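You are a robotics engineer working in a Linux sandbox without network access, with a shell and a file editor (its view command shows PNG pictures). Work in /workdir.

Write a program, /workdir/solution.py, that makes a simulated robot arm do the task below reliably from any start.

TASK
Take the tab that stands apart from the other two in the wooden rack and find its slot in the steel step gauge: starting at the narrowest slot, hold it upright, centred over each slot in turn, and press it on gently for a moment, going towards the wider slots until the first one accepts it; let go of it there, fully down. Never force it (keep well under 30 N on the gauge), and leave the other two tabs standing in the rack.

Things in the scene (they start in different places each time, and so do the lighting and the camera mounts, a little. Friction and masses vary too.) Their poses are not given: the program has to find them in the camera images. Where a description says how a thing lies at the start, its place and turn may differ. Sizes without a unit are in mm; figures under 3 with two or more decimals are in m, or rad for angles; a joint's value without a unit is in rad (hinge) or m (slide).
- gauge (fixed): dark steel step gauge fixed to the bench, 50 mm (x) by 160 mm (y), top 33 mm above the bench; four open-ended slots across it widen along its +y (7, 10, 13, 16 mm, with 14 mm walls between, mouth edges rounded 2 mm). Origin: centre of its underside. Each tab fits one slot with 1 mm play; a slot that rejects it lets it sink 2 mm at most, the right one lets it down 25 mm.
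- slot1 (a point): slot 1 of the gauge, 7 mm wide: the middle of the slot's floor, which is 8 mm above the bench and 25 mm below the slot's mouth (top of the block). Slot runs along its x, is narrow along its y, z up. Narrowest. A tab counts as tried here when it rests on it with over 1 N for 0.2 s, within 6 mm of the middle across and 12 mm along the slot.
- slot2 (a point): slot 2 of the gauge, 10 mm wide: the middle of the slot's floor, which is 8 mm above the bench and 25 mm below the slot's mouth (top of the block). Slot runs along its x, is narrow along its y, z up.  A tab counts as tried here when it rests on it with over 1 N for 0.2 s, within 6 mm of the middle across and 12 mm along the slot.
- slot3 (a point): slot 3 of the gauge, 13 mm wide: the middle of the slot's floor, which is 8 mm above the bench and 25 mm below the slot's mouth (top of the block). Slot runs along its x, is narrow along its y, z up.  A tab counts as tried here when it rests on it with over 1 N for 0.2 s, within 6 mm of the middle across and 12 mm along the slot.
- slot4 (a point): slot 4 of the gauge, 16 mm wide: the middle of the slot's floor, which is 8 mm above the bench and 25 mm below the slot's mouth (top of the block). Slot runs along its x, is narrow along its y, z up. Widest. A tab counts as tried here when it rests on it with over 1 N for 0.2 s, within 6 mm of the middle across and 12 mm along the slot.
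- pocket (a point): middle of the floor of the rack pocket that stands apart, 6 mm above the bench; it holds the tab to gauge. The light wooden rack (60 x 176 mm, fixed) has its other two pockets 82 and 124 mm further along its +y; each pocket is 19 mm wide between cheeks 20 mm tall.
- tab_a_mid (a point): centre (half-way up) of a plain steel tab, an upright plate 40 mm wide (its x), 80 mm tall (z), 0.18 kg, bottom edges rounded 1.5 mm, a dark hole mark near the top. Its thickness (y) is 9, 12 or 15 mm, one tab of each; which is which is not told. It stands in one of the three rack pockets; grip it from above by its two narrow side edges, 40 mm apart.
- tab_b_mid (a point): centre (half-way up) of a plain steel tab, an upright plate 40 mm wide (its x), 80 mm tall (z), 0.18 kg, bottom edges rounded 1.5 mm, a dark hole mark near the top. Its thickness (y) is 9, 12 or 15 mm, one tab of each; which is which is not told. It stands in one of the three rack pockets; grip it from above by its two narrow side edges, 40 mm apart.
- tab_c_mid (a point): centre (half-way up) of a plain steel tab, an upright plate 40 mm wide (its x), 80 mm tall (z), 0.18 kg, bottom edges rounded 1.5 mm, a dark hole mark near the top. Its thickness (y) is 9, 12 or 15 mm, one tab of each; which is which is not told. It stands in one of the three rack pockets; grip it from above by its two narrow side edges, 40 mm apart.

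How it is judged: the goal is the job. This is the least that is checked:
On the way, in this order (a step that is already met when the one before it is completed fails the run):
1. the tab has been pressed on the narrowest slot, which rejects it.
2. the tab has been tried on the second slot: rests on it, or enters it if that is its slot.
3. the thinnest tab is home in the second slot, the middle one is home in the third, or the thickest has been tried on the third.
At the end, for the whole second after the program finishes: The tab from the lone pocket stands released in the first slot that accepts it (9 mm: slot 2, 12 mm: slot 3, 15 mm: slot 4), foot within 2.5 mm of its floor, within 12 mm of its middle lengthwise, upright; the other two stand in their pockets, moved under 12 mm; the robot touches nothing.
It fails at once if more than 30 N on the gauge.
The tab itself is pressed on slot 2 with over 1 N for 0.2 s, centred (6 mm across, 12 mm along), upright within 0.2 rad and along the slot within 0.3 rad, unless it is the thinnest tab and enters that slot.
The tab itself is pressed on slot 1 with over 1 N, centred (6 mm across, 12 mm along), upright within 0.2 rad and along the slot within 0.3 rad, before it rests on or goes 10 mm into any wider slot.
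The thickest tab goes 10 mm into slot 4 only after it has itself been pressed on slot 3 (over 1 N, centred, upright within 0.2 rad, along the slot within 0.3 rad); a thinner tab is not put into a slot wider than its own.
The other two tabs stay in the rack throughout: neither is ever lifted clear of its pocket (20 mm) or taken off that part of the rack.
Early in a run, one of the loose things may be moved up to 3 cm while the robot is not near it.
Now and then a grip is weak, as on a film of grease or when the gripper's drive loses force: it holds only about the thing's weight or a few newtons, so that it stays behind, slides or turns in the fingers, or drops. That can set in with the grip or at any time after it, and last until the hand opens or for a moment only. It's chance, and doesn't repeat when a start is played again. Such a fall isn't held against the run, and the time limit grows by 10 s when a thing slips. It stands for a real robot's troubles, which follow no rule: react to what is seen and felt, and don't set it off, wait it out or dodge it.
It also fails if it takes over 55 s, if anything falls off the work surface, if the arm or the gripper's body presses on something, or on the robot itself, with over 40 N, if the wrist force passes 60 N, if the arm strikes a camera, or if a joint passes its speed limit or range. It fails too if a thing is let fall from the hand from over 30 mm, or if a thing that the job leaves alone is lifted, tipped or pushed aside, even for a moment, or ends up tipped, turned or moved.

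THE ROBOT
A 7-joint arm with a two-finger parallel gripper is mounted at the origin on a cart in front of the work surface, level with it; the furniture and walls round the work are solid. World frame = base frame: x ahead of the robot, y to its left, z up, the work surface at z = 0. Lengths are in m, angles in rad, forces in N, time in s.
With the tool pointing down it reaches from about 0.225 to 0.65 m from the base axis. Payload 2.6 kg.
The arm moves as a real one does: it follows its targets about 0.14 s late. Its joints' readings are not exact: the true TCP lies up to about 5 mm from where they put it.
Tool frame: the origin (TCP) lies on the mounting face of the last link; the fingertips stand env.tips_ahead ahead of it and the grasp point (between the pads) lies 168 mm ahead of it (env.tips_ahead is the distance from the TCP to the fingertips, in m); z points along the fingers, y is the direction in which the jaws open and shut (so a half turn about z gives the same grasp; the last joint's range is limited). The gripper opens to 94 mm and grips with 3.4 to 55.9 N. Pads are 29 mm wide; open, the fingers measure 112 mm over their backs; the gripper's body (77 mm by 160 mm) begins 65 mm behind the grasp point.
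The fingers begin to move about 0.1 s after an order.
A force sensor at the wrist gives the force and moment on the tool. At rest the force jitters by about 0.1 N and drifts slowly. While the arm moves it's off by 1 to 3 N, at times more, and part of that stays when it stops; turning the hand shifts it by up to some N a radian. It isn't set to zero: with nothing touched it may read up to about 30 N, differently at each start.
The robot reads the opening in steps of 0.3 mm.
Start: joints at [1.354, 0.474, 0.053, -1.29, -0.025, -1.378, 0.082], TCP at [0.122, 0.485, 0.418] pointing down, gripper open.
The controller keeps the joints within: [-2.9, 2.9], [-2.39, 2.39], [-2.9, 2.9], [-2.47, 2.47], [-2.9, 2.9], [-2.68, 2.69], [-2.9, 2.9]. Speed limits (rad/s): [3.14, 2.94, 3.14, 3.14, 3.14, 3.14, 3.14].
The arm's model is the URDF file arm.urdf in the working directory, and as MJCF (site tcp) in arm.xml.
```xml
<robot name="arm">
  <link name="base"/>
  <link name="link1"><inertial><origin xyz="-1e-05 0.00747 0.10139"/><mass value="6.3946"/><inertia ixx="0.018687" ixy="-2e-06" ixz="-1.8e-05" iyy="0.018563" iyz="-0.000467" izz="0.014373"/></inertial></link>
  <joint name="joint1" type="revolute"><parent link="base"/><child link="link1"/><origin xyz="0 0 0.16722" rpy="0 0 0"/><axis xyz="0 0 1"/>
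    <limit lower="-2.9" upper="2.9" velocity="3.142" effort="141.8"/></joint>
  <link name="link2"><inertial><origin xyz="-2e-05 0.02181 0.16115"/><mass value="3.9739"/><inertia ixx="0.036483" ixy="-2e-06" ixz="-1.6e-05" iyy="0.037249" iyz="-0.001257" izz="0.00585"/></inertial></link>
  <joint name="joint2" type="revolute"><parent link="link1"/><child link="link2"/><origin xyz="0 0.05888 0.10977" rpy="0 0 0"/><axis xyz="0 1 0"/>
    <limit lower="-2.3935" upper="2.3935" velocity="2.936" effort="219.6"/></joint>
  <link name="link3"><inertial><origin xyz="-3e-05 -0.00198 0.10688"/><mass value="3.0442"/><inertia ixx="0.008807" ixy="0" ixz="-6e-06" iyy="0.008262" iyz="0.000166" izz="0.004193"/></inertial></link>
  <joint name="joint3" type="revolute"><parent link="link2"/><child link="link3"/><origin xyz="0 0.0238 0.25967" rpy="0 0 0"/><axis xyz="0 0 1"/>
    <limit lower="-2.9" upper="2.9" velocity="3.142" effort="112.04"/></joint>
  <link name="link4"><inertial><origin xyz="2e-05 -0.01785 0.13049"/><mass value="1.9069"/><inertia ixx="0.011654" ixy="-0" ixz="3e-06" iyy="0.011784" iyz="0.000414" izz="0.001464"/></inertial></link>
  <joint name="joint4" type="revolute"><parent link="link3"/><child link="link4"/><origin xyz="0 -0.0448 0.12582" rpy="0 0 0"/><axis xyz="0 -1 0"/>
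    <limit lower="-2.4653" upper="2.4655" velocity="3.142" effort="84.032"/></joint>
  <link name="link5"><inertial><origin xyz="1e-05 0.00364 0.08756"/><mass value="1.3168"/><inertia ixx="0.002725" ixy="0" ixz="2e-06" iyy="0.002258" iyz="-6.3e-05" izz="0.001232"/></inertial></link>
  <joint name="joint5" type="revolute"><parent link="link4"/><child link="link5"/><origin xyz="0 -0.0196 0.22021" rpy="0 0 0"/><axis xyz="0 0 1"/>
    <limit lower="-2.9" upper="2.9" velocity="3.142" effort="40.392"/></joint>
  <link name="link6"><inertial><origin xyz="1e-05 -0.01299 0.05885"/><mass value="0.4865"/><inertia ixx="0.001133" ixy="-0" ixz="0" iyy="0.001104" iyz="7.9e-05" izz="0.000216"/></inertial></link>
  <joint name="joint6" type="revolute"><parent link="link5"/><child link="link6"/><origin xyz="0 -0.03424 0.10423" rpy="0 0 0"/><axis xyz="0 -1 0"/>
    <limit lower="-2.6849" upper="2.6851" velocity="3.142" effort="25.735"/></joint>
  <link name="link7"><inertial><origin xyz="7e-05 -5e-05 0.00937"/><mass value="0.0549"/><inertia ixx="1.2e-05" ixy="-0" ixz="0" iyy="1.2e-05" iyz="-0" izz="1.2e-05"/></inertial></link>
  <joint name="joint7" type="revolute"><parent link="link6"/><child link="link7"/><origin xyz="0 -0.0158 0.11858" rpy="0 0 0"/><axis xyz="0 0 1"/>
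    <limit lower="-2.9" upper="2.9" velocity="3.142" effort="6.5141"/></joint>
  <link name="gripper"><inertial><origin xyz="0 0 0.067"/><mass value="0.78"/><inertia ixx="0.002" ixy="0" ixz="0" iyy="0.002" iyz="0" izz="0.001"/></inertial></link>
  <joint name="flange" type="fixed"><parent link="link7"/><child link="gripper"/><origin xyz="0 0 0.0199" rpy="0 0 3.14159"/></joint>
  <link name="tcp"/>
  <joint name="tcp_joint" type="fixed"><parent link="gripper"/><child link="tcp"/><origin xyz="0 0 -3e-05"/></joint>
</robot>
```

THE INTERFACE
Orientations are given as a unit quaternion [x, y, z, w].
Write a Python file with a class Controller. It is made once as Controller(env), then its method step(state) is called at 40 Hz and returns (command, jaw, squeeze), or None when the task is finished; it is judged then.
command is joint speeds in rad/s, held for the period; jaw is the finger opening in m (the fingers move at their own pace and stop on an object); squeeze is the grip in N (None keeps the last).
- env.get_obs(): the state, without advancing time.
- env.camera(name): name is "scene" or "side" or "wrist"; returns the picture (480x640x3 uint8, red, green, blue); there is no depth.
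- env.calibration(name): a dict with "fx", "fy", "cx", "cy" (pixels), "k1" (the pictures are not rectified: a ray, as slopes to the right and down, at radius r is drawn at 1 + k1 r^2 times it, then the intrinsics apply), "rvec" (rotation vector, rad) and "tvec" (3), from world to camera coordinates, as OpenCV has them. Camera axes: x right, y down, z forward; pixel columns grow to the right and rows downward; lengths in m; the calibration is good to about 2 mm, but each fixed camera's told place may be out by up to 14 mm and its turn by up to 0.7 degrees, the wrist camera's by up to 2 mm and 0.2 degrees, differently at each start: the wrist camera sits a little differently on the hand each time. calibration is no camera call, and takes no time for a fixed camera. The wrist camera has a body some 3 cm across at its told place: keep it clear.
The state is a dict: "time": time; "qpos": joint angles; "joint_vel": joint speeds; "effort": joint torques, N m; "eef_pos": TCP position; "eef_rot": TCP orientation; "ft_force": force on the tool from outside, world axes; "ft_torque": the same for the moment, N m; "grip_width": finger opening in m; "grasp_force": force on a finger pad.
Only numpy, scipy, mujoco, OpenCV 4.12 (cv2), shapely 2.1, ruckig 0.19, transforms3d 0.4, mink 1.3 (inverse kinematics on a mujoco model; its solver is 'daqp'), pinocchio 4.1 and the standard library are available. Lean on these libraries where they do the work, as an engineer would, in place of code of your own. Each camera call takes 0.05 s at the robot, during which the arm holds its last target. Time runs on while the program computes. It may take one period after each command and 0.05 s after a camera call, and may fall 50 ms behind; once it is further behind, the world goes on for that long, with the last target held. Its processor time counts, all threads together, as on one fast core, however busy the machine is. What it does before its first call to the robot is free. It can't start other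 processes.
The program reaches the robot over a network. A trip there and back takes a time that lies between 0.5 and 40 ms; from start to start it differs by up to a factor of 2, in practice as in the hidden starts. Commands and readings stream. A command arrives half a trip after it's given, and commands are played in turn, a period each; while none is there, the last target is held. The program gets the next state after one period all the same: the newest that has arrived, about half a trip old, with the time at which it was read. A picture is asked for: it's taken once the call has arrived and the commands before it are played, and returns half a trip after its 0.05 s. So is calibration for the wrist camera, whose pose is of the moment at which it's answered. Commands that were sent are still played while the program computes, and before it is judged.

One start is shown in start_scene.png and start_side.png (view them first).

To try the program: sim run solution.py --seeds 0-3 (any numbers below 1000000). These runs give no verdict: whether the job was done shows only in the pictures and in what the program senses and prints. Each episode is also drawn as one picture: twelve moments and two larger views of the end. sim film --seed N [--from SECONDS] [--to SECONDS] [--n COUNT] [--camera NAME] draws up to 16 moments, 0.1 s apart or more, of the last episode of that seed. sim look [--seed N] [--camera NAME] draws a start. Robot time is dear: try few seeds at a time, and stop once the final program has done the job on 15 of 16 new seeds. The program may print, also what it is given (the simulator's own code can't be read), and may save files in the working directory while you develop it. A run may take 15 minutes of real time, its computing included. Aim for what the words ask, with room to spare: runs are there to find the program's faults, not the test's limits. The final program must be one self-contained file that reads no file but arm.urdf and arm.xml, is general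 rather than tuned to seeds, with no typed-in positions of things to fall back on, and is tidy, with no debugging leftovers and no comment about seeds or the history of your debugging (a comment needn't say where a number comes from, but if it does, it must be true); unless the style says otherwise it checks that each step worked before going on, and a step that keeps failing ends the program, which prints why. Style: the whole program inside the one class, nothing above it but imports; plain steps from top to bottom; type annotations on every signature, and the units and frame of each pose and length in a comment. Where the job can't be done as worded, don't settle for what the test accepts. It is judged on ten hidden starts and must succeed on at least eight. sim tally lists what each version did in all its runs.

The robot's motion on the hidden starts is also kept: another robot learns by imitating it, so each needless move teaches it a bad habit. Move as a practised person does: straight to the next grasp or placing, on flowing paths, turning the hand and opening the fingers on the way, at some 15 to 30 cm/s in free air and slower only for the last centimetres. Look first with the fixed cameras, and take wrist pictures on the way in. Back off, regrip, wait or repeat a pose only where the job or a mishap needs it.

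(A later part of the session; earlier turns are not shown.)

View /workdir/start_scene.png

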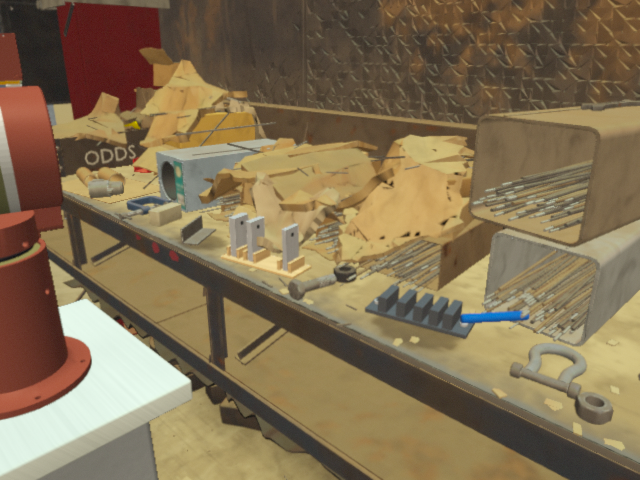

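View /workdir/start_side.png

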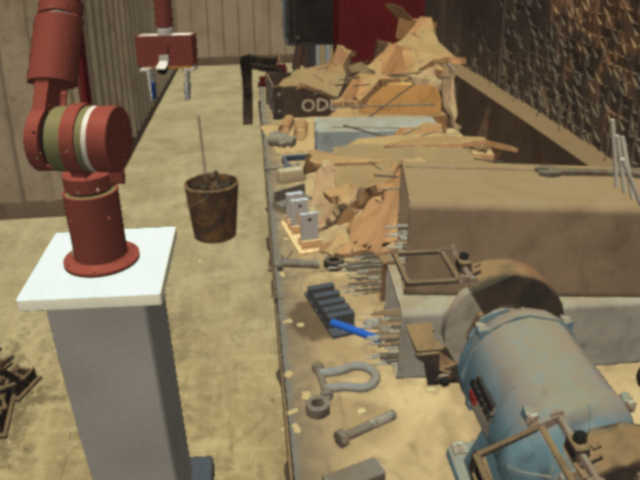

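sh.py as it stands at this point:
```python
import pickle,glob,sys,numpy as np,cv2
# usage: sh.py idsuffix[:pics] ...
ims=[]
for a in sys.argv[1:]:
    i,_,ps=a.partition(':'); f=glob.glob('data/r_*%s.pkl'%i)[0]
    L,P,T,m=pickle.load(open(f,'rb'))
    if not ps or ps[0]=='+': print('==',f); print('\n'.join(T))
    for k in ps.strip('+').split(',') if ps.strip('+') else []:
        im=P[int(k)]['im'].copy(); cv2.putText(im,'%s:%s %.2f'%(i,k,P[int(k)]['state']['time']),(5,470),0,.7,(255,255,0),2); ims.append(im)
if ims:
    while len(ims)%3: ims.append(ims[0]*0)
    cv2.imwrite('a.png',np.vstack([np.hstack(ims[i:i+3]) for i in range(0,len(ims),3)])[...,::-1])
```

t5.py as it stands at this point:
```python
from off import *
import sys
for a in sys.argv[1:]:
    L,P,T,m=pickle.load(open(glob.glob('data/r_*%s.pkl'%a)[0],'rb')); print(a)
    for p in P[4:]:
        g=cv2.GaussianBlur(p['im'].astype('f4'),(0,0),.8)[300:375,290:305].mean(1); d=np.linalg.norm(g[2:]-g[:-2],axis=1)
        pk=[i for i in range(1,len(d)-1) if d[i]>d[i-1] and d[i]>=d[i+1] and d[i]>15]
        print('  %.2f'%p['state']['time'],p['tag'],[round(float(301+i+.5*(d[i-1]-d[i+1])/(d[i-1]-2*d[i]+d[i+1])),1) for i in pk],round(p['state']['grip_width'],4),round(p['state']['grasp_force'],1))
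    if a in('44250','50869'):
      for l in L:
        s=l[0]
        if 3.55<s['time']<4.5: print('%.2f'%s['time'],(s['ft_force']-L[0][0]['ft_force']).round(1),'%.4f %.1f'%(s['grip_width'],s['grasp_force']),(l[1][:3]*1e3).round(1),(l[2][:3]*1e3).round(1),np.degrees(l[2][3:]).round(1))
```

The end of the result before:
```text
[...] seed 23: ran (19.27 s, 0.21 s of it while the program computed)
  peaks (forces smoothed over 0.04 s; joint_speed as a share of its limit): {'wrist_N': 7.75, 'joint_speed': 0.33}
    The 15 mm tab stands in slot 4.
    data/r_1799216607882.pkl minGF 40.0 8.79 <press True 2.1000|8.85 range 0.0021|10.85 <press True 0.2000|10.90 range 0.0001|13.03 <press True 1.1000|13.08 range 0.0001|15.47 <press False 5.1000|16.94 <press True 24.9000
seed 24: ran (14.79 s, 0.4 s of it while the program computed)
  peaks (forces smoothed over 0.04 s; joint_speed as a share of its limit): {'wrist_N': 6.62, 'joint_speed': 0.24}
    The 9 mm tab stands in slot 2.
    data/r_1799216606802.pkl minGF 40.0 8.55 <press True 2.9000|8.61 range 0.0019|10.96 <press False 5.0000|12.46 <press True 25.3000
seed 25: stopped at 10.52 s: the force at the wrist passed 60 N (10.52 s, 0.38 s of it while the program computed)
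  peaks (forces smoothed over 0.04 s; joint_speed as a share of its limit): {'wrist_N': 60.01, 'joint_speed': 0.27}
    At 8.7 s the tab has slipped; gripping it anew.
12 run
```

```bash
cd /workdir; ls pics | tail -14; ls data/r_*; python3 sh.py 43484:+4,6,8,9,11,12 81263:+4,6,8,9,10,11 | grep -v "^0.00\|PIC\|track 0.0000"; python3 t5.py 43484 81263
cat > t6.py <<'E'
import pickle,glob,sys,numpy as np
L=pickle.load(open(glob.glob('data/r_*%s.pkl'%sys.argv[1])[0],'rb'))[0]; F0=None
for l in L:
    s=l[0]
    if float(sys.argv[2])<s['time']<float(sys.argv[3]):
        if F0 is None: F0=s['ft_force']
        print('%.2f'%s['time'],l[3],(s['ft_force']-F0).round(1),'%.4f %.1f'%(s['grip_width'],s['grasp_force']),(l[1][:3]*1e3).round(1),(l[2][:3]*1e3).round(1),np.degrees(l[2][3:]).round(1))
E
python3 t6.py 43484 11.3 12.3; python3 t6.py 81263 7.7 9.6;  sim film --seed 19 --from 2.5 --to 4.1 --n 6 --camera side;  sim film --seed 25 --from 7.5 --to 10.5 --n 16 --camera wrist
```

View /workdir/a.png

```text
film_48_20.png
film_48_21.png
film_48_22.png
film_48_23.png
film_48_24.png
film_48_25.png
film_5_1.png
film_5_2.png
film_5_3.png
look_1.png
look_2.png
look_3.png
look_4.png
look_5.png
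data/r_1799216543484.pkl
data/r_1799216543785.pkl
data/r_1799216545622.pkl
data/r_1799216549260.pkl
data/r_1799216575230.pkl
data/r_1799216581191.pkl
data/r_1799216581263.pkl
data/r_1799216581979.pkl
data/r_1799216606802.pkl
data/r_1799216607882.pkl
== data/r_1799216543484.pkl
0.01    fit G [514.9, -311.8, -0.0, -3.0, 0.0, 0.0] m0.75 s1.000
0.01    fit G [515.4, -318.5, -0.0, 176.4, 0.0, 0.0] m0.44 s1.000
0.01 >approach [474.6, -39.1, 6.0, 2.9, 0.0, 0.0]
2.80    fit t12 [471.8, -41.6, 5.9, 2.4, 0.0, 0.0] m0.81 s0.745
3.32    fit t12 [472.8, -43.4, 4.4, 2.6, 0.0, -0.0] m1.00 s0.742
3.32 <approach [472.8, -43.4, 4.4, 2.6, 0.0, -0.0]
3.32 >close_on [472.8, -43.4, 4.4, 2.6, 0.0, -0.0]
3.99 >close_hand
4.27 <close_hand None
4.33    fit t9 [472.8, -44.7, 5.5, 2.4, 0.0, 0.0] m1.00 s0.995
4.33 <close_on None
4.33 >lift 0.0080
4.79    fit t9 [469.4, -45.1, 76.1, 2.4, 0.4, -0.1] m1.00 s1.000
4.79 <lift None
4.79 >carry_to 0
5.25    fit t9 [476.5, -59.1, 96.8, 1.9, -0.1, 0.3] m1.00 s1.000
5.25    fit t9 [476.0, -58.4, 36.9, 1.9, -0.1, 0.6] m0.99 s1.000
6.44    fit t9 [497.3, -319.0, 121.3, -1.7, -0.5, 0.3] m1.00 s1.000
6.44    fit G [506.1, -321.1, 3.5, -3.8, 0.0, -0.0] m0.99 s1.000
6.44    fit G [506.1, -323.0, 2.0, 176.3, 0.0, -0.0] m0.42 s1.000
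6.92    fit t9 [501.2, -362.5, 110.8, -3.2, -0.1, 0.2] m1.00 s1.000
6.92    fit G [506.5, -321.2, 3.6, -3.7, -0.0, -0.0] m0.92 s1.000
6.92    fit G [506.1, -326.8, 3.0, 176.4, 0.0, -0.0] m0.34 s1.000
6.92 <carry_to None
6.92 >try_slot 0
7.20 >press [503.8, -361.6, 36.7, -3.7, -0.0, -0.0]
8.47 <press True 4.5000
8.54    fit t9 [504.4, -362.2, 92.0, -3.6, -0.1, -0.4] m1.00 s1.000
8.54 range 0.0035
8.54 <try_slot False
8.54 >hop_to 1
8.54 >lift 0.0020
9.10    fit t9 [501.7, -360.6, 94.5, -3.7, 0.4, 0.1] m1.00 s1.000
9.10 <lift None
9.50 <hop_to None
9.50 >try_slot 1
9.62 >press [505.3, -339.3, 36.7, -3.7, -0.0, -0.0]
10.93 <press False 5.1000
10.99    fit t9 [505.8, -340.2, 87.9, -3.7, -0.1, -0.1] m1.00 s1.000
10.99 >press [505.3, -339.3, 11.7, -3.7, -0.0, -0.0]
11.94 <press True 22.2000
12.00    fit t9 [505.5, -340.3, 71.4, -3.7, -0.1, -1.0] m1.00 s1.000
12.00 <try_slot True
12.00 >let_go 1
12.00 >open_hand
12.20 <open_hand None
12.99    fit t9 [505.5, -341.1, 7.7, -3.5, -0.0, -0.0] m0.96 s1.000
12.99 <let_go None
== data/r_1799216581263.pkl
2.75    fit t12 [473.6, -3.4, 4.7, 13.6, 0.0, 0.0] m0.95 s1.226
3.41    fit t12 [475.1, -4.7, 6.0, 13.8, 0.0, -0.0] m1.00 s1.226
3.41 <approach [475.1, -4.7, 6.0, 13.8, 0.0, -0.0]
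3.41 >close_on [475.1, -4.7, 6.0, 13.8, 0.0, -0.0]
4.03 >close_hand
4.28 <close_hand None
4.33    fit t15 [474.9, -5.0, 6.5, 13.6, 0.1, 0.0] m0.99 s0.968
4.33 <close_on None
4.33 >lift 0.0080
4.76    fit t15 [471.4, -5.7, 72.7, 13.6, 0.5, 2.0] m1.00 s1.000
4.76 <lift None
4.76 >carry_to 0
5.24    fit t15 [471.2, -18.2, 103.0, 12.3, -0.0, 1.8] m1.00 s1.000
5.24    fit t15 [470.9, -18.7, 41.5, 12.3, -0.0, 0.8] m0.97 s1.000
6.19    fit t15 [450.7, -223.8, 121.7, 3.1, -0.5, 0.6] m1.00 s1.000
6.19    fit G [434.9, -218.6, 3.3, 0.9, -0.0, 0.0] m0.98 s1.000
6.19    fit G [434.8, -220.7, 2.3, -179.2, 0.0, -0.0] m0.51 s1.000
6.79    fit t15 [437.2, -266.5, 103.9, 0.7, 0.1, 0.6] m1.00 s1.000
6.79    fit G [435.2, -221.0, 3.1, 0.8, -0.1, 0.0] m0.98 s1.000
6.79    fit G [435.2, -221.0, 3.2, -179.2, 0.0, 0.0] m0.57 s1.000
6.79 <carry_to None
6.79 >try_slot 0
7.02 >press [435.7, -261.5, 36.1, 0.8, -0.1, 0.0]
8.02 <press False 5.1000
8.07    fit t15 [436.6, -261.4, 90.9, 0.8, -0.1, 0.3] m1.00 s1.000
8.07 range 0.0052
8.07 >lift 0.0030
8.55    fit t15 [432.9, -260.0, 94.0, 0.8, 0.5, 0.6] m1.00 s1.000
8.55 <lift None
8.60    fit G [434.6, -220.4, 2.6, 0.8, -0.1, -0.0] m1.00 s1.000
8.60    fit G [434.7, -229.6, 1.9, -179.3, -0.0, 0.0] m0.49 s1.000
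8.85 >press [435.1, -260.9, 35.6, 0.8, -0.1, -0.0]
9.50 <press True -0.2000
9.56    fit t15 [436.5, -263.2, 90.8, 0.8, -0.2, 0.5] m1.00 s1.000
9.56 range -0.0002
9.56 <try_slot False
9.56 >hop_to 1
9.56 >lift 0.0020
9.98    fit t15 [433.2, -261.7, 92.6, 0.8, 0.3, 0.5] m1.00 s1.000
9.98 <lift None
10.38 <hop_to None
10.38 >try_slot 1
10.51 >press [434.8, -238.3, 35.6, 0.8, -0.1, -0.0]
11.43 <press True 0.2000
11.48    fit t15 [435.6, -240.5, 90.5, 0.7, -0.2, 0.2] m1.00 s1.000
11.48 range 0.0001
11.48 <try_slot False
11.48 >hop_to 2
11.48 >lift 0.0020
11.97    fit t15 [432.4, -239.1, 92.9, 0.7, 0.3, 0.4] m1.00 s1.000
11.97 <lift None
12.39 <hop_to None
12.39 >try_slot 2
12.52 >press [434.5, -212.9, 35.6, 0.8, -0.1, -0.0]
13.47 <press True 0.9000
13.52    fit t15 [435.8, -214.6, 89.6, 0.8, -0.2, 0.1] m1.00 s1.000
13.52 range -0.0001
13.52 <try_slot False
13.52 >hop_to 3
13.52 >lift 0.0020
13.99    fit t15 [431.4, -213.3, 91.8, 0.7, 0.5, 0.4] m1.00 s1.000
13.99 <lift None
14.44 <hop_to None
14.44 >try_slot 3
14.57 >press [434.1, -184.6, 35.6, 0.8, -0.1, -0.0]
15.84 <press False 5.1000
15.90    fit t15 [434.7, -186.3, 85.6, 0.7, -0.1, 0.2] m1.00 s1.000
15.90 >press [434.1, -184.6, 10.6, 0.8, -0.1, -0.0]
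17.32 <press True 25.0000
17.38    fit t15 [434.8, -186.8, 65.8, 0.7, -0.1, 0.3] m1.00 s1.000
17.38 <try_slot True
17.38 >let_go 3
17.38 >open_hand
17.57 <open_hand None
18.35    fit t15 [434.5, -186.8, 6.8, 0.7, -0.1, -0.1] m0.93 s1.000
18.35 <let_go None
43484
  4.27 close_on [330.8, 353.0, 371.3] 0.0396 40.0
  4.72 lift [330.6, 353.0, 360.0, 364.7] 0.0396 40.0
  5.19 carry_to [330.7, 352.9] 0.0396 40.0
  6.38 carry_to [330.6, 352.8] 0.0396 40.0
  6.87 carry_to [330.5, 352.7] 0.0396 40.0
  8.47 try_slot [330.3, 352.6] 0.0396 40.0
  9.04 lift [330.5, 352.7] 0.0396 40.0
  10.93 try_slot [330.4, 352.6] 0.0396 40.0
  11.94 try_slot [330.2, 352.8, 361.8] 0.0396 40.0
  12.93 let_go [315.9] 0.0681 0.0
81263
  4.28 close_on [320.9, 356.9] 0.0398 40.1
  4.71 lift [320.9, 356.9] 0.0398 40.0
  5.18 carry_to [320.9, 357.0] 0.0398 40.0
  6.14 carry_to [321.0, 356.9] 0.0398 40.0
  6.74 carry_to [320.9, 356.9] 0.0398 40.0
  8.02 try_slot [321.0, 356.9] 0.0398 40.0
  8.50 lift [321.0, 356.9] 0.0398 40.0
  8.55 try_slot [320.9, 356.9] 0.0398 40.0
  9.50 try_slot [321.5, 357.4] 0.0398 40.0
  9.93 lift [320.9, 356.9] 0.0398 40.0
  11.43 try_slot [321.0, 357.2] 0.0398 40.0
  11.91 lift [321.0, 357.0] 0.0398 40.0
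  13.47 try_slot [320.8, 356.9] 0.0398 40.0
  13.94 lift [321.0, 356.9] 0.0398 40.0
  15.84 try_slot [321.0, 357.0, 365.9] 0.0398 40.0
  17.32 try_slot [321.3, 357.1, 367.7] 0.0398 40.0
  18.30 let_go [303.7, 320.7, 335.9, 352.0, 362.7] 0.0681 0.0
11.32 press [0. 0. 0.] 0.0396 40.0 [ 505.9 -339.4   69.7] [ 506.7 -339.1   74.4] [-3.3 -0.1 -0.7]
11.34 press [ 0.1 -0.4 -0. ] 0.0396 40.0 [ 505.9 -339.4   69.1] [ 506.7 -339.1   73.7] [-3.3 -0.1 -0.7]
11.37 press [-0.  -1.  -0.1] 0.0396 40.0 [ 505.9 -339.4   68.4] [ 506.7 -339.1   73.1] [-3.3 -0.1 -0.7]
11.39 press [-0.3 -0.8 -0.6] 0.0396 40.0 [ 505.9 -339.5   67.8] [ 506.8 -339.1   72.4] [-3.3 -0.1 -0.7]
11.42 press [ 0.  -1.5 -0.1] 0.0396 40.0 [ 505.9 -339.5   67.2] [ 506.8 -339.1   71.7] [-3.3 -0.1 -0.6]
11.44 press [-0.7 -1.3  0.3] 0.0396 40.0 [ 505.9 -339.5   66.6] [ 506.8 -339.1   71.1] [-3.3 -0.1 -0.6]
11.47 press [-0.3 -1.2  0.6] 0.0396 40.0 [ 505.9 -339.6   65.9] [ 506.8 -339.1   70.5] [-3.3 -0.1 -0.6]
11.49 press [-0.5 -0.9  0.9] 0.0396 40.0 [ 505.9 -339.6   65.3] [ 506.8 -339.1   69.9] [-3.3 -0.1 -0.6]
11.52 press [-0.6 -0.3  0.5] 0.0396 40.0 [ 505.9 -339.6   64.7] [ 506.8 -339.2   69.3] [-3.3 -0.1 -0.6]
11.54 press [-0.2 -0.4  0.3] 0.0396 40.0 [ 505.9 -339.6   64.1] [ 506.7 -339.2   68.7] [-3.3 -0.1 -0.6]
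11.57 press [-0.9 -0.8  0.7] 0.0396 40.0 [ 505.9 -339.6   63.4] [ 506.7 -339.2   68. ] [-3.3 -0.1 -0.6]
11.59 press [-0.6 -1.3  0.4] 0.0396 40.0 [ 505.9 -339.7   62.8] [ 506.7 -339.2   67.4] [-3.3 -0.1 -0.6]
11.62 press [-0.8 -1.5  0.4] 0.0396 40.0 [ 505.9 -339.7   62.2] [ 506.7 -339.2   66.8] [-3.3 -0.1 -0.6]
11.64 press [-1.  -2.3  0.2] 0.0396 40.0 [ 505.9 -339.8   62. ] [ 506.7 -339.2   66.2] [-3.3 -0.1 -0.6]
11.67 press [-1.  -2.3  0.4] 0.0396 40.0 [ 505.9 -339.8   61.8] [ 506.8 -339.2   65.6] [-3.3 -0.1 -0.6]
11.69 press [-0.6 -2.   0.4] 0.0396 40.0 [ 505.9 -339.9   61.7] [ 506.8 -339.2   65. ] [-3.3 -0.1 -0.6]
11.72 press [-0.4 -2.1  0.7] 0.0396 40.0 [ 505.9 -339.9   61.5] [ 506.8 -339.2   64.4] [-3.3 -0.1 -0.6]
11.74 press [ 0.  -2.1  0.7] 0.0396 40.0 [ 505.9 -339.9   61.3] [ 506.8 -339.2   63.8] [-3.3 -0.1 -0.6]
11.77 press [ 0.2 -1.2  0.7] 0.0396 40.0 [ 505.9 -340.    61.1] [ 506.7 -339.2   63.3] [-3.3 -0.1 -0.6]
11.79 press [-0.9 -0.9  2. ] 0.0396 40.0 [ 505.9 -340.    61.5] [ 506.6 -339.3   62.9] [-3.3 -0.1 -0.7]
11.82 press [-1.9 -1.   3.4] 0.0396 40.0 [ 505.9 -340.    61.5] [ 506.5 -339.2   62.6] [-3.3 -0.  -0.6]
11.84 press [-2.7 -0.6  4.2] 0.0396 40.0 [ 505.9 -340.1   61.5] [ 506.4 -339.3   62.4] [-3.2 -0.  -0.6]
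11.87 press [-3.3 -0.2  4.6] 0.0396 40.0 [ 505.9 -340.1   61.5] [ 506.3 -339.3   62.2] [-3.2  0.  -0.6]
11.89 press [-3.3 -0.1  4.1] 0.0396 40.0 [ 505.9 -340.1   61.5] [ 506.3 -339.3   62.2] [-3.2  0.  -0.6]
11.92 press [-3.5 -0.   3.5] 0.0396 40.0 [ 505.9 -340.1   61.5] [ 506.2 -339.3   62.2] [-3.2  0.  -0.6]
11.94 open_hand [-3.7  0.   3.3] 0.0396 40.0 [ 505.9 -340.1   61.5] [ 506.2 -339.3   62.2] [-3.2  0.  -0.7]
12.03 open_hand [-2.9  1.9  3. ] 0.0396 40.0 [ 505.9 -340.1   61.5] [ 506.2 -339.4   62.1] [-3.2  0.  -0.6]
12.05 open_hand [-2.7  2.3  2.9] 0.0396 40.0 [ 505.9 -340.1   61.5] [ 506.2 -339.4   62.1] [-3.3  0.  -0.6]
12.07 open_hand [-2.4  2.5  2.6] 0.0396 40.0 [ 505.9 -340.1   61.5] [ 506.2 -339.4   62.1] [-3.3  0.  -0.6]
12.10 open_hand [-2.4  2.6  2.5] 0.0396 40.0 [ 505.9 -340.1   61.5] [ 506.1 -339.5   62.1] [-3.3  0.  -0.6]
12.12 open_hand [-2.3  2.   3. ] 0.0406 0.0 [ 505.9 -340.1   61.5] [ 506.1 -339.5   62.1] [-3.3  0.  -0.7]
12.15 open_hand [-2.7  1.7  4. ] 0.0440 0.0 [ 505.9 -340.1   61.5] [ 506.1 -339.6   62.2] [-3.3  0.  -0.7]
12.18 open_hand [-2.8  1.9  3.6] 0.0490 0.0 [ 505.9 -340.1   61.5] [ 506.1 -339.7   62.1] [-3.3 -0.  -0.7]
12.20 let_go [-2.4  1.6  3.2] 0.0545 0.0 [ 505.9 -340.1   61.5] [ 506.1 -339.8   62.2] [-3.3 -0.  -0.7]
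12.22 let_go [-39.   10.3  24.1] 0.0597 19.5 [ 505.9 -340.1   61.6] [ 504.8 -339.8   62.2] [-3.3  0.2 -0.6]
12.25 let_go [-30.4  12.8  31.4] 0.0631 15.0 [ 505.9 -340.1   61.9] [ 502.8 -339.8   62.3] [-3.2  0.5 -0.6]
12.28 let_go [-27.3  14.3  22.9] 0.0650 13.8 [ 505.9 -340.1   62.6] [ 501.5 -340.    62.1] [-3.3  0.7 -0.5]
7.72 press [0. 0. 0.] 0.0398 40.0 [ 436.1 -260.    85.7] [ 437.1 -259.3   87.4] [ 1.1 -0.1 -0.8]
7.74 press [ 0.3 -0.1 -0.1] 0.0398 40.0 [ 436.1 -260.    85.5] [ 437.  -259.3   87.2] [ 1.1 -0.1 -0.8]
7.77 press [-0.   0.2  0.3] 0.0398 40.0 [ 436.1 -260.    85.3] [ 437.  -259.3   87. ] [ 1.1 -0.1 -0.8]
7.79 press [0.2 0.2 0.4] 0.0398 40.0 [ 436.1 -260.    85.2] [ 437.  -259.3   86.8] [ 1.1 -0.1 -0.8]
7.82 press [0.4 0.3 0.3] 0.0398 40.0 [ 436.1 -260.    85. ] [ 437.  -259.3   86.6] [ 1.1 -0.1 -0.8]
7.84 press [0.4 0.4 0.1] 0.0398 40.0 [ 436.1 -260.    84.8] [ 437.  -259.3   86.4] [ 1.1 -0.1 -0.8]
7.87 press [0.3 0.3 0.1] 0.0398 40.0 [ 436.1 -260.    84.6] [ 437.  -259.3   86.2] [ 1.1 -0.1 -0.8]
7.89 press [0.4 0.4 0.3] 0.0398 40.0 [ 436.1 -260.    84.5] [ 437.  -259.3   86. ] [ 1.1 -0.1 -0.8]
7.92 press [ 0.1 -0.   0.3] 0.0398 40.0 [ 436.1 -260.    84.3] [ 436.9 -259.4   85.8] [ 1.1 -0.1 -0.8]
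7.94 press [ 0.2 -0.   0.2] 0.0398 40.0 [ 436.1 -260.    84.1] [ 436.8 -259.5   85.7] [ 1.1 -0.1 -0.8]
7.97 press [0.1 0.1 0.3] 0.0398 40.0 [ 436.1 -260.    83.9] [ 436.8 -259.6   85.5] [ 1.  -0.1 -0.8]
7.99 press [ 0.3 -0.   0.6] 0.0398 40.0 [ 436.1 -260.    83.8] [ 436.7 -259.7   85.3] [ 1.  -0.1 -0.8]
8.02 lift [0.3 0.1 0.3] 0.0398 40.0 [ 436.1 -260.    83.6] [ 436.7 -259.8   85.1] [ 1.  -0.1 -0.8]
8.10 lift [ 0.1  1.4 10.6] 0.0398 40.0 [ 436.1 -260.    83.7] [ 436.7 -260.    85. ] [ 1.  -0.1 -0.8]
8.12 lift [-0.1  1.6 10.6] 0.0398 40.0 [ 436.1 -260.    84.1] [ 436.7 -260.    85. ] [ 1.  -0.1 -0.8]
8.15 lift [-0.2  1.6 10.7] 0.0398 40.0 [ 436.1 -260.    84.8] [ 436.7 -260.    85. ] [ 1.  -0.1 -0.8]
8.18 lift [-0.2  1.6 10.7] 0.0398 40.0 [ 436.1 -260.    85.8] [ 436.7 -260.    85. ] [ 1.  -0.1 -0.8]
8.20 lift [-0.2  1.7 10.8] 0.0398 40.0 [ 436.1 -260.    87.1] [ 436.7 -260.    85. ] [ 1.  -0.1 -0.8]
8.22 lift [-0.2  1.6 10.8] 0.0398 40.0 [ 436.1 -260.    88.5] [ 436.7 -260.    85. ] [ 1.  -0.1 -0.8]
8.25 lift [-0.3  1.6 10.8] 0.0398 40.0 [ 436.1 -260.    90. ] [ 436.7 -260.    85. ] [ 1.  -0.1 -0.8]
8.28 lift [-0.3  1.6 10.8] 0.0398 40.0 [ 436.1 -260.    91.5] [ 436.7 -260.    85. ] [ 1.  -0.1 -0.8]
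8.30 lift [-0.3  1.6 10.8] 0.0398 40.0 [ 436.1 -260.    92.8] [ 436.7 -260.    85. ] [ 1.  -0.1 -0.8]
8.32 lift [1.7 1.2 9.8] 0.0398 40.0 [ 436.1 -260.    93.8] [ 436.6 -260.    85. ] [ 1.  -0.1 -0.8]
8.35 lift [ 1.6 -0.4  5.5] 0.0398 40.0 [ 436.1 -260.    94.5] [ 436.4 -259.9   85.1] [ 1.  -0.  -0.8]
8.38 lift [0.4 0.3 0.1] 0.0398 40.0 [ 436.1 -260.    94.9] [ 435.7 -259.6   85.2] [ 1.   0.1 -0.8]
8.40 lift [0.7 0.1 0.1] 0.0398 40.0 [ 436.1 -260.    95. ] [ 434.9 -259.2   85.5] [ 1.   0.2 -0.7]
8.43 lift [-0.1 -0.4 -0.2] 0.0398 40.0 [ 436.1 -260.    95. ] [ 433.9 -258.8   86. ] [ 1.   0.4 -0.6]
8.45 lift [ 0.1 -0.  -0.2] 0.0398 40.0 [ 436.1 -260.    95. ] [ 433.2 -258.5   86.7] [ 1.   0.5 -0.6]
8.47 lift [-0.5 -0.   0.1] 0.0398 40.0 [ 436.1 -260.    95. ] [ 432.9 -258.4   87.6] [ 1.   0.5 -0.6]
8.50 try_slot [-0.2  0.1 -0.2] 0.0398 40.0 [ 436.1 -260.    95. ] [ 433.  -258.5   88.7] [ 1.   0.5 -0.6]
8.62 try_slot [-0.2 -0.1  0.3] 0.0398 40.0 [ 436.  -260.1   94.9] [ 435.4 -259.8   93.4] [ 1.   0.1 -0.8]
8.65 try_slot [ 0.2 -0.2 -0.1] 0.0398 40.0 [ 436.  -260.2   94.5] [ 435.7 -260.    93.8] [ 1.   0.1 -0.8]
8.68 try_slot [ 0.1 -0.6  0. ] 0.0398 40.0 [ 435.9 -260.3   93.9] [ 435.8 -260.1   94.2] [ 1.   0.  -0.9]
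8.70 try_slot [ 0.2 -0.4  0. ] 0.0398 40.0 [ 435.8 -260.4   92.9] [ 435.9 -260.1   94.4] [ 1.   0.  -0.9]
8.72 try_slot [-0.2 -0.3  0.1] 0.0398 40.0 [ 435.8 -260.5   91.9] [ 435.9 -260.3   94.5] [ 1.   0.  -0.9]
8.75 try_slot [-0.1 -0.4 -0.1] 0.0398 40.0 [ 435.7 -260.6   90.7] [ 435.8 -260.3   94.4] [ 1.   0.  -0.9]
8.78 try_slot [ 0.  -0.6 -0. ] 0.0398 40.0 [ 435.7 -260.7   89.7] [ 435.7 -260.5   94.5] [ 1.   0.  -0.9]
8.80 try_slot [-0.2 -0.2 -0.1] 0.0398 40.0 [ 435.6 -260.8   88.8] [ 435.7 -260.6   94.4] [ 0.9  0.  -0.9]
8.82 try_slot [-0.  -0.4  0.2] 0.0398 40.0 [ 435.6 -260.9   88.2] [ 435.6 -260.7   94.5] [ 0.9  0.  -0.9]
8.85 press [-1.  -0.   0.2] 0.0398 40.0 [ 435.5 -261.    87.7] [ 435.7 -260.8   94.4] [ 0.9 -0.  -0.9]
8.88 press [-0.9 -0.3  0.5] 0.0398 40.0 [ 435.5 -261.    87.2] [ 436.1 -261.2   94.5] [ 0.9 -0.1 -0.9]
8.90 press [-0.7 -0.3  0.8] 0.0398 40.0 [ 435.5 -261.1   86.7] [ 436.8 -261.6   94.4] [ 0.9 -0.2 -1. ]
8.93 press [-0.5 -0.1  0.6] 0.0398 40.0 [ 435.5 -261.1   86.1] [ 437.4 -262.    94.2] [ 0.9 -0.4 -1. ]
8.95 press [-0.3 -0.4  0.5] 0.0398 40.0 [ 435.5 -261.1   85.4] [ 438.  -262.3   93.8] [ 0.9 -0.4 -1.1]
8.97 press [ 0.  -0.7  0.4] 0.0398 40.0 [ 435.5 -261.1   84.8] [ 438.3 -262.5   93.3] [ 0.9 -0.5 -1.1]
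9.00 press [ 0.5 -0.6  0.5] 0.0398 40.0 [ 435.5 -261.1   84.2] [ 438.5 -262.7   92.7] [ 0.9 -0.5 -1.1]
9.03 press [ 0.3 -0.1  0.5] 0.0398 40.0 [ 435.5 -261.1   83.6] [ 438.6 -262.7   91.9] [ 0.9 -0.5 -1.1]
9.05 press [ 0.7 -0.3  0. ] 0.0398 40.0 [ 435.5 -261.1   83.4] [ 438.4 -262.6   90.9] [ 0.9 -0.5 -1.1]
9.07 press [0.5 0.1 0. ] 0.0398 40.0 [ 435.5 -261.1   83.2] [ 438.2 -262.5   89.8] [ 0.9 -0.4 -1. ]
9.10 press [ 0.6 -0.3  0.1] 0.0398 40.0 [ 435.5 -261.1   83. ] [ 437.8 -262.3   88.7] [ 0.9 -0.4 -1. ]
9.12 press [ 0.5 -0.7 -0.7] 0.0398 40.0 [ 435.5 -261.1   82.9] [ 437.5 -262.1   87.6] [ 0.9 -0.3 -1. ]
9.15 press [-0.2 -0.6 -0.1] 0.0398 40.0 [ 435.5 -261.1   82.7] [ 437.1 -261.8   86.6] [ 0.9 -0.3 -0.9]
9.18 press [-0.5 -0.1 -0.6] 0.0398 40.0 [ 435.5 -261.1   82.5] [ 436.7 -261.6   85.7] [ 0.9 -0.2 -0.9]
9.20 press [ 0.3  1.2 10.1] 0.0398 40.0 [ 435.5 -261.1   83. ] [ 436.5 -261.5   85. ] [ 0.9 -0.2 -0.9]
9.22 press [-1.4  0.1 26.7] 0.0398 40.0 [ 435.5 -261.1   83.2] [ 436.5 -261.6   84.9] [ 0.9 -0.2 -0.9]
9.25 press [-1.   0.8 26.2] 0.0398 40.0 [ 435.5 -261.1   83.5] [ 436.5 -261.6   84.9] [ 0.9 -0.2 -0.9]
9.28 press [-0.6  1.2 26.1] 0.0398 40.0 [ 435.5 -261.    83.7] [ 436.5 -261.7   84.9] [ 0.9 -0.2 -0.9]
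9.30 press [-0.6  1.3 26.2] 0.0398 40.0 [ 435.5 -261.    84. ] [ 436.5 -261.7   84.9] [ 0.9 -0.2 -0.9]
9.32 press [-0.7  1.2 26.3] 0.0398 40.0 [ 435.5 -261.    84.2] [ 436.5 -261.7   84.9] [ 0.9 -0.2 -0.9]
9.35 press [-0.6  1.1 26.4] 0.0398 40.0 [ 435.5 -261.    84.5] [ 436.5 -261.7   84.9] [ 0.9 -0.2 -0.9]
9.38 press [-0.6  1.1 26.3] 0.0398 40.0 [ 435.5 -261.    84.7] [ 436.5 -261.7   84.9] [ 0.9 -0.2 -0.9]
9.40 press [-0.7  1.1 26.3] 0.0398 40.0 [ 435.5 -261.    85. ] [ 436.5 -261.7   84.9] [ 0.9 -0.2 -0.9]
9.43 press [-0.6  1.2 26.3] 0.0398 40.0 [ 435.5 -261.    85.2] [ 436.5 -261.7   84.9] [ 0.9 -0.2 -0.9]
9.45 press [-0.7  1.2 26.2] 0.0398 40.0 [ 435.5 -261.    85.5] [ 436.5 -261.7   84.9] [ 0.9 -0.2 -0.9]
9.47 press [-0.6  1.1 26.3] 0.0398 40.0 [ 435.5 -261.    85.7] [ 436.5 -261.7   84.9] [ 0.9 -0.2 -0.9]
9.50 lift [-0.7  1.2 26.2] 0.0398 40.0 [ 435.5 -261.    86. ] [ 436.5 -261.7   84.9] [ 0.9 -0.2 -0.9]
9.58 lift [-0.6  1.1 26.3] 0.0398 40.0 [ 435.5 -261.    86.1] [ 436.5 -261.7   84.9] [ 0.9 -0.2 -0.9]
picture: /workdir/pics/part_0_19.png
picture: /workdir/pics/part_1_25.png
```

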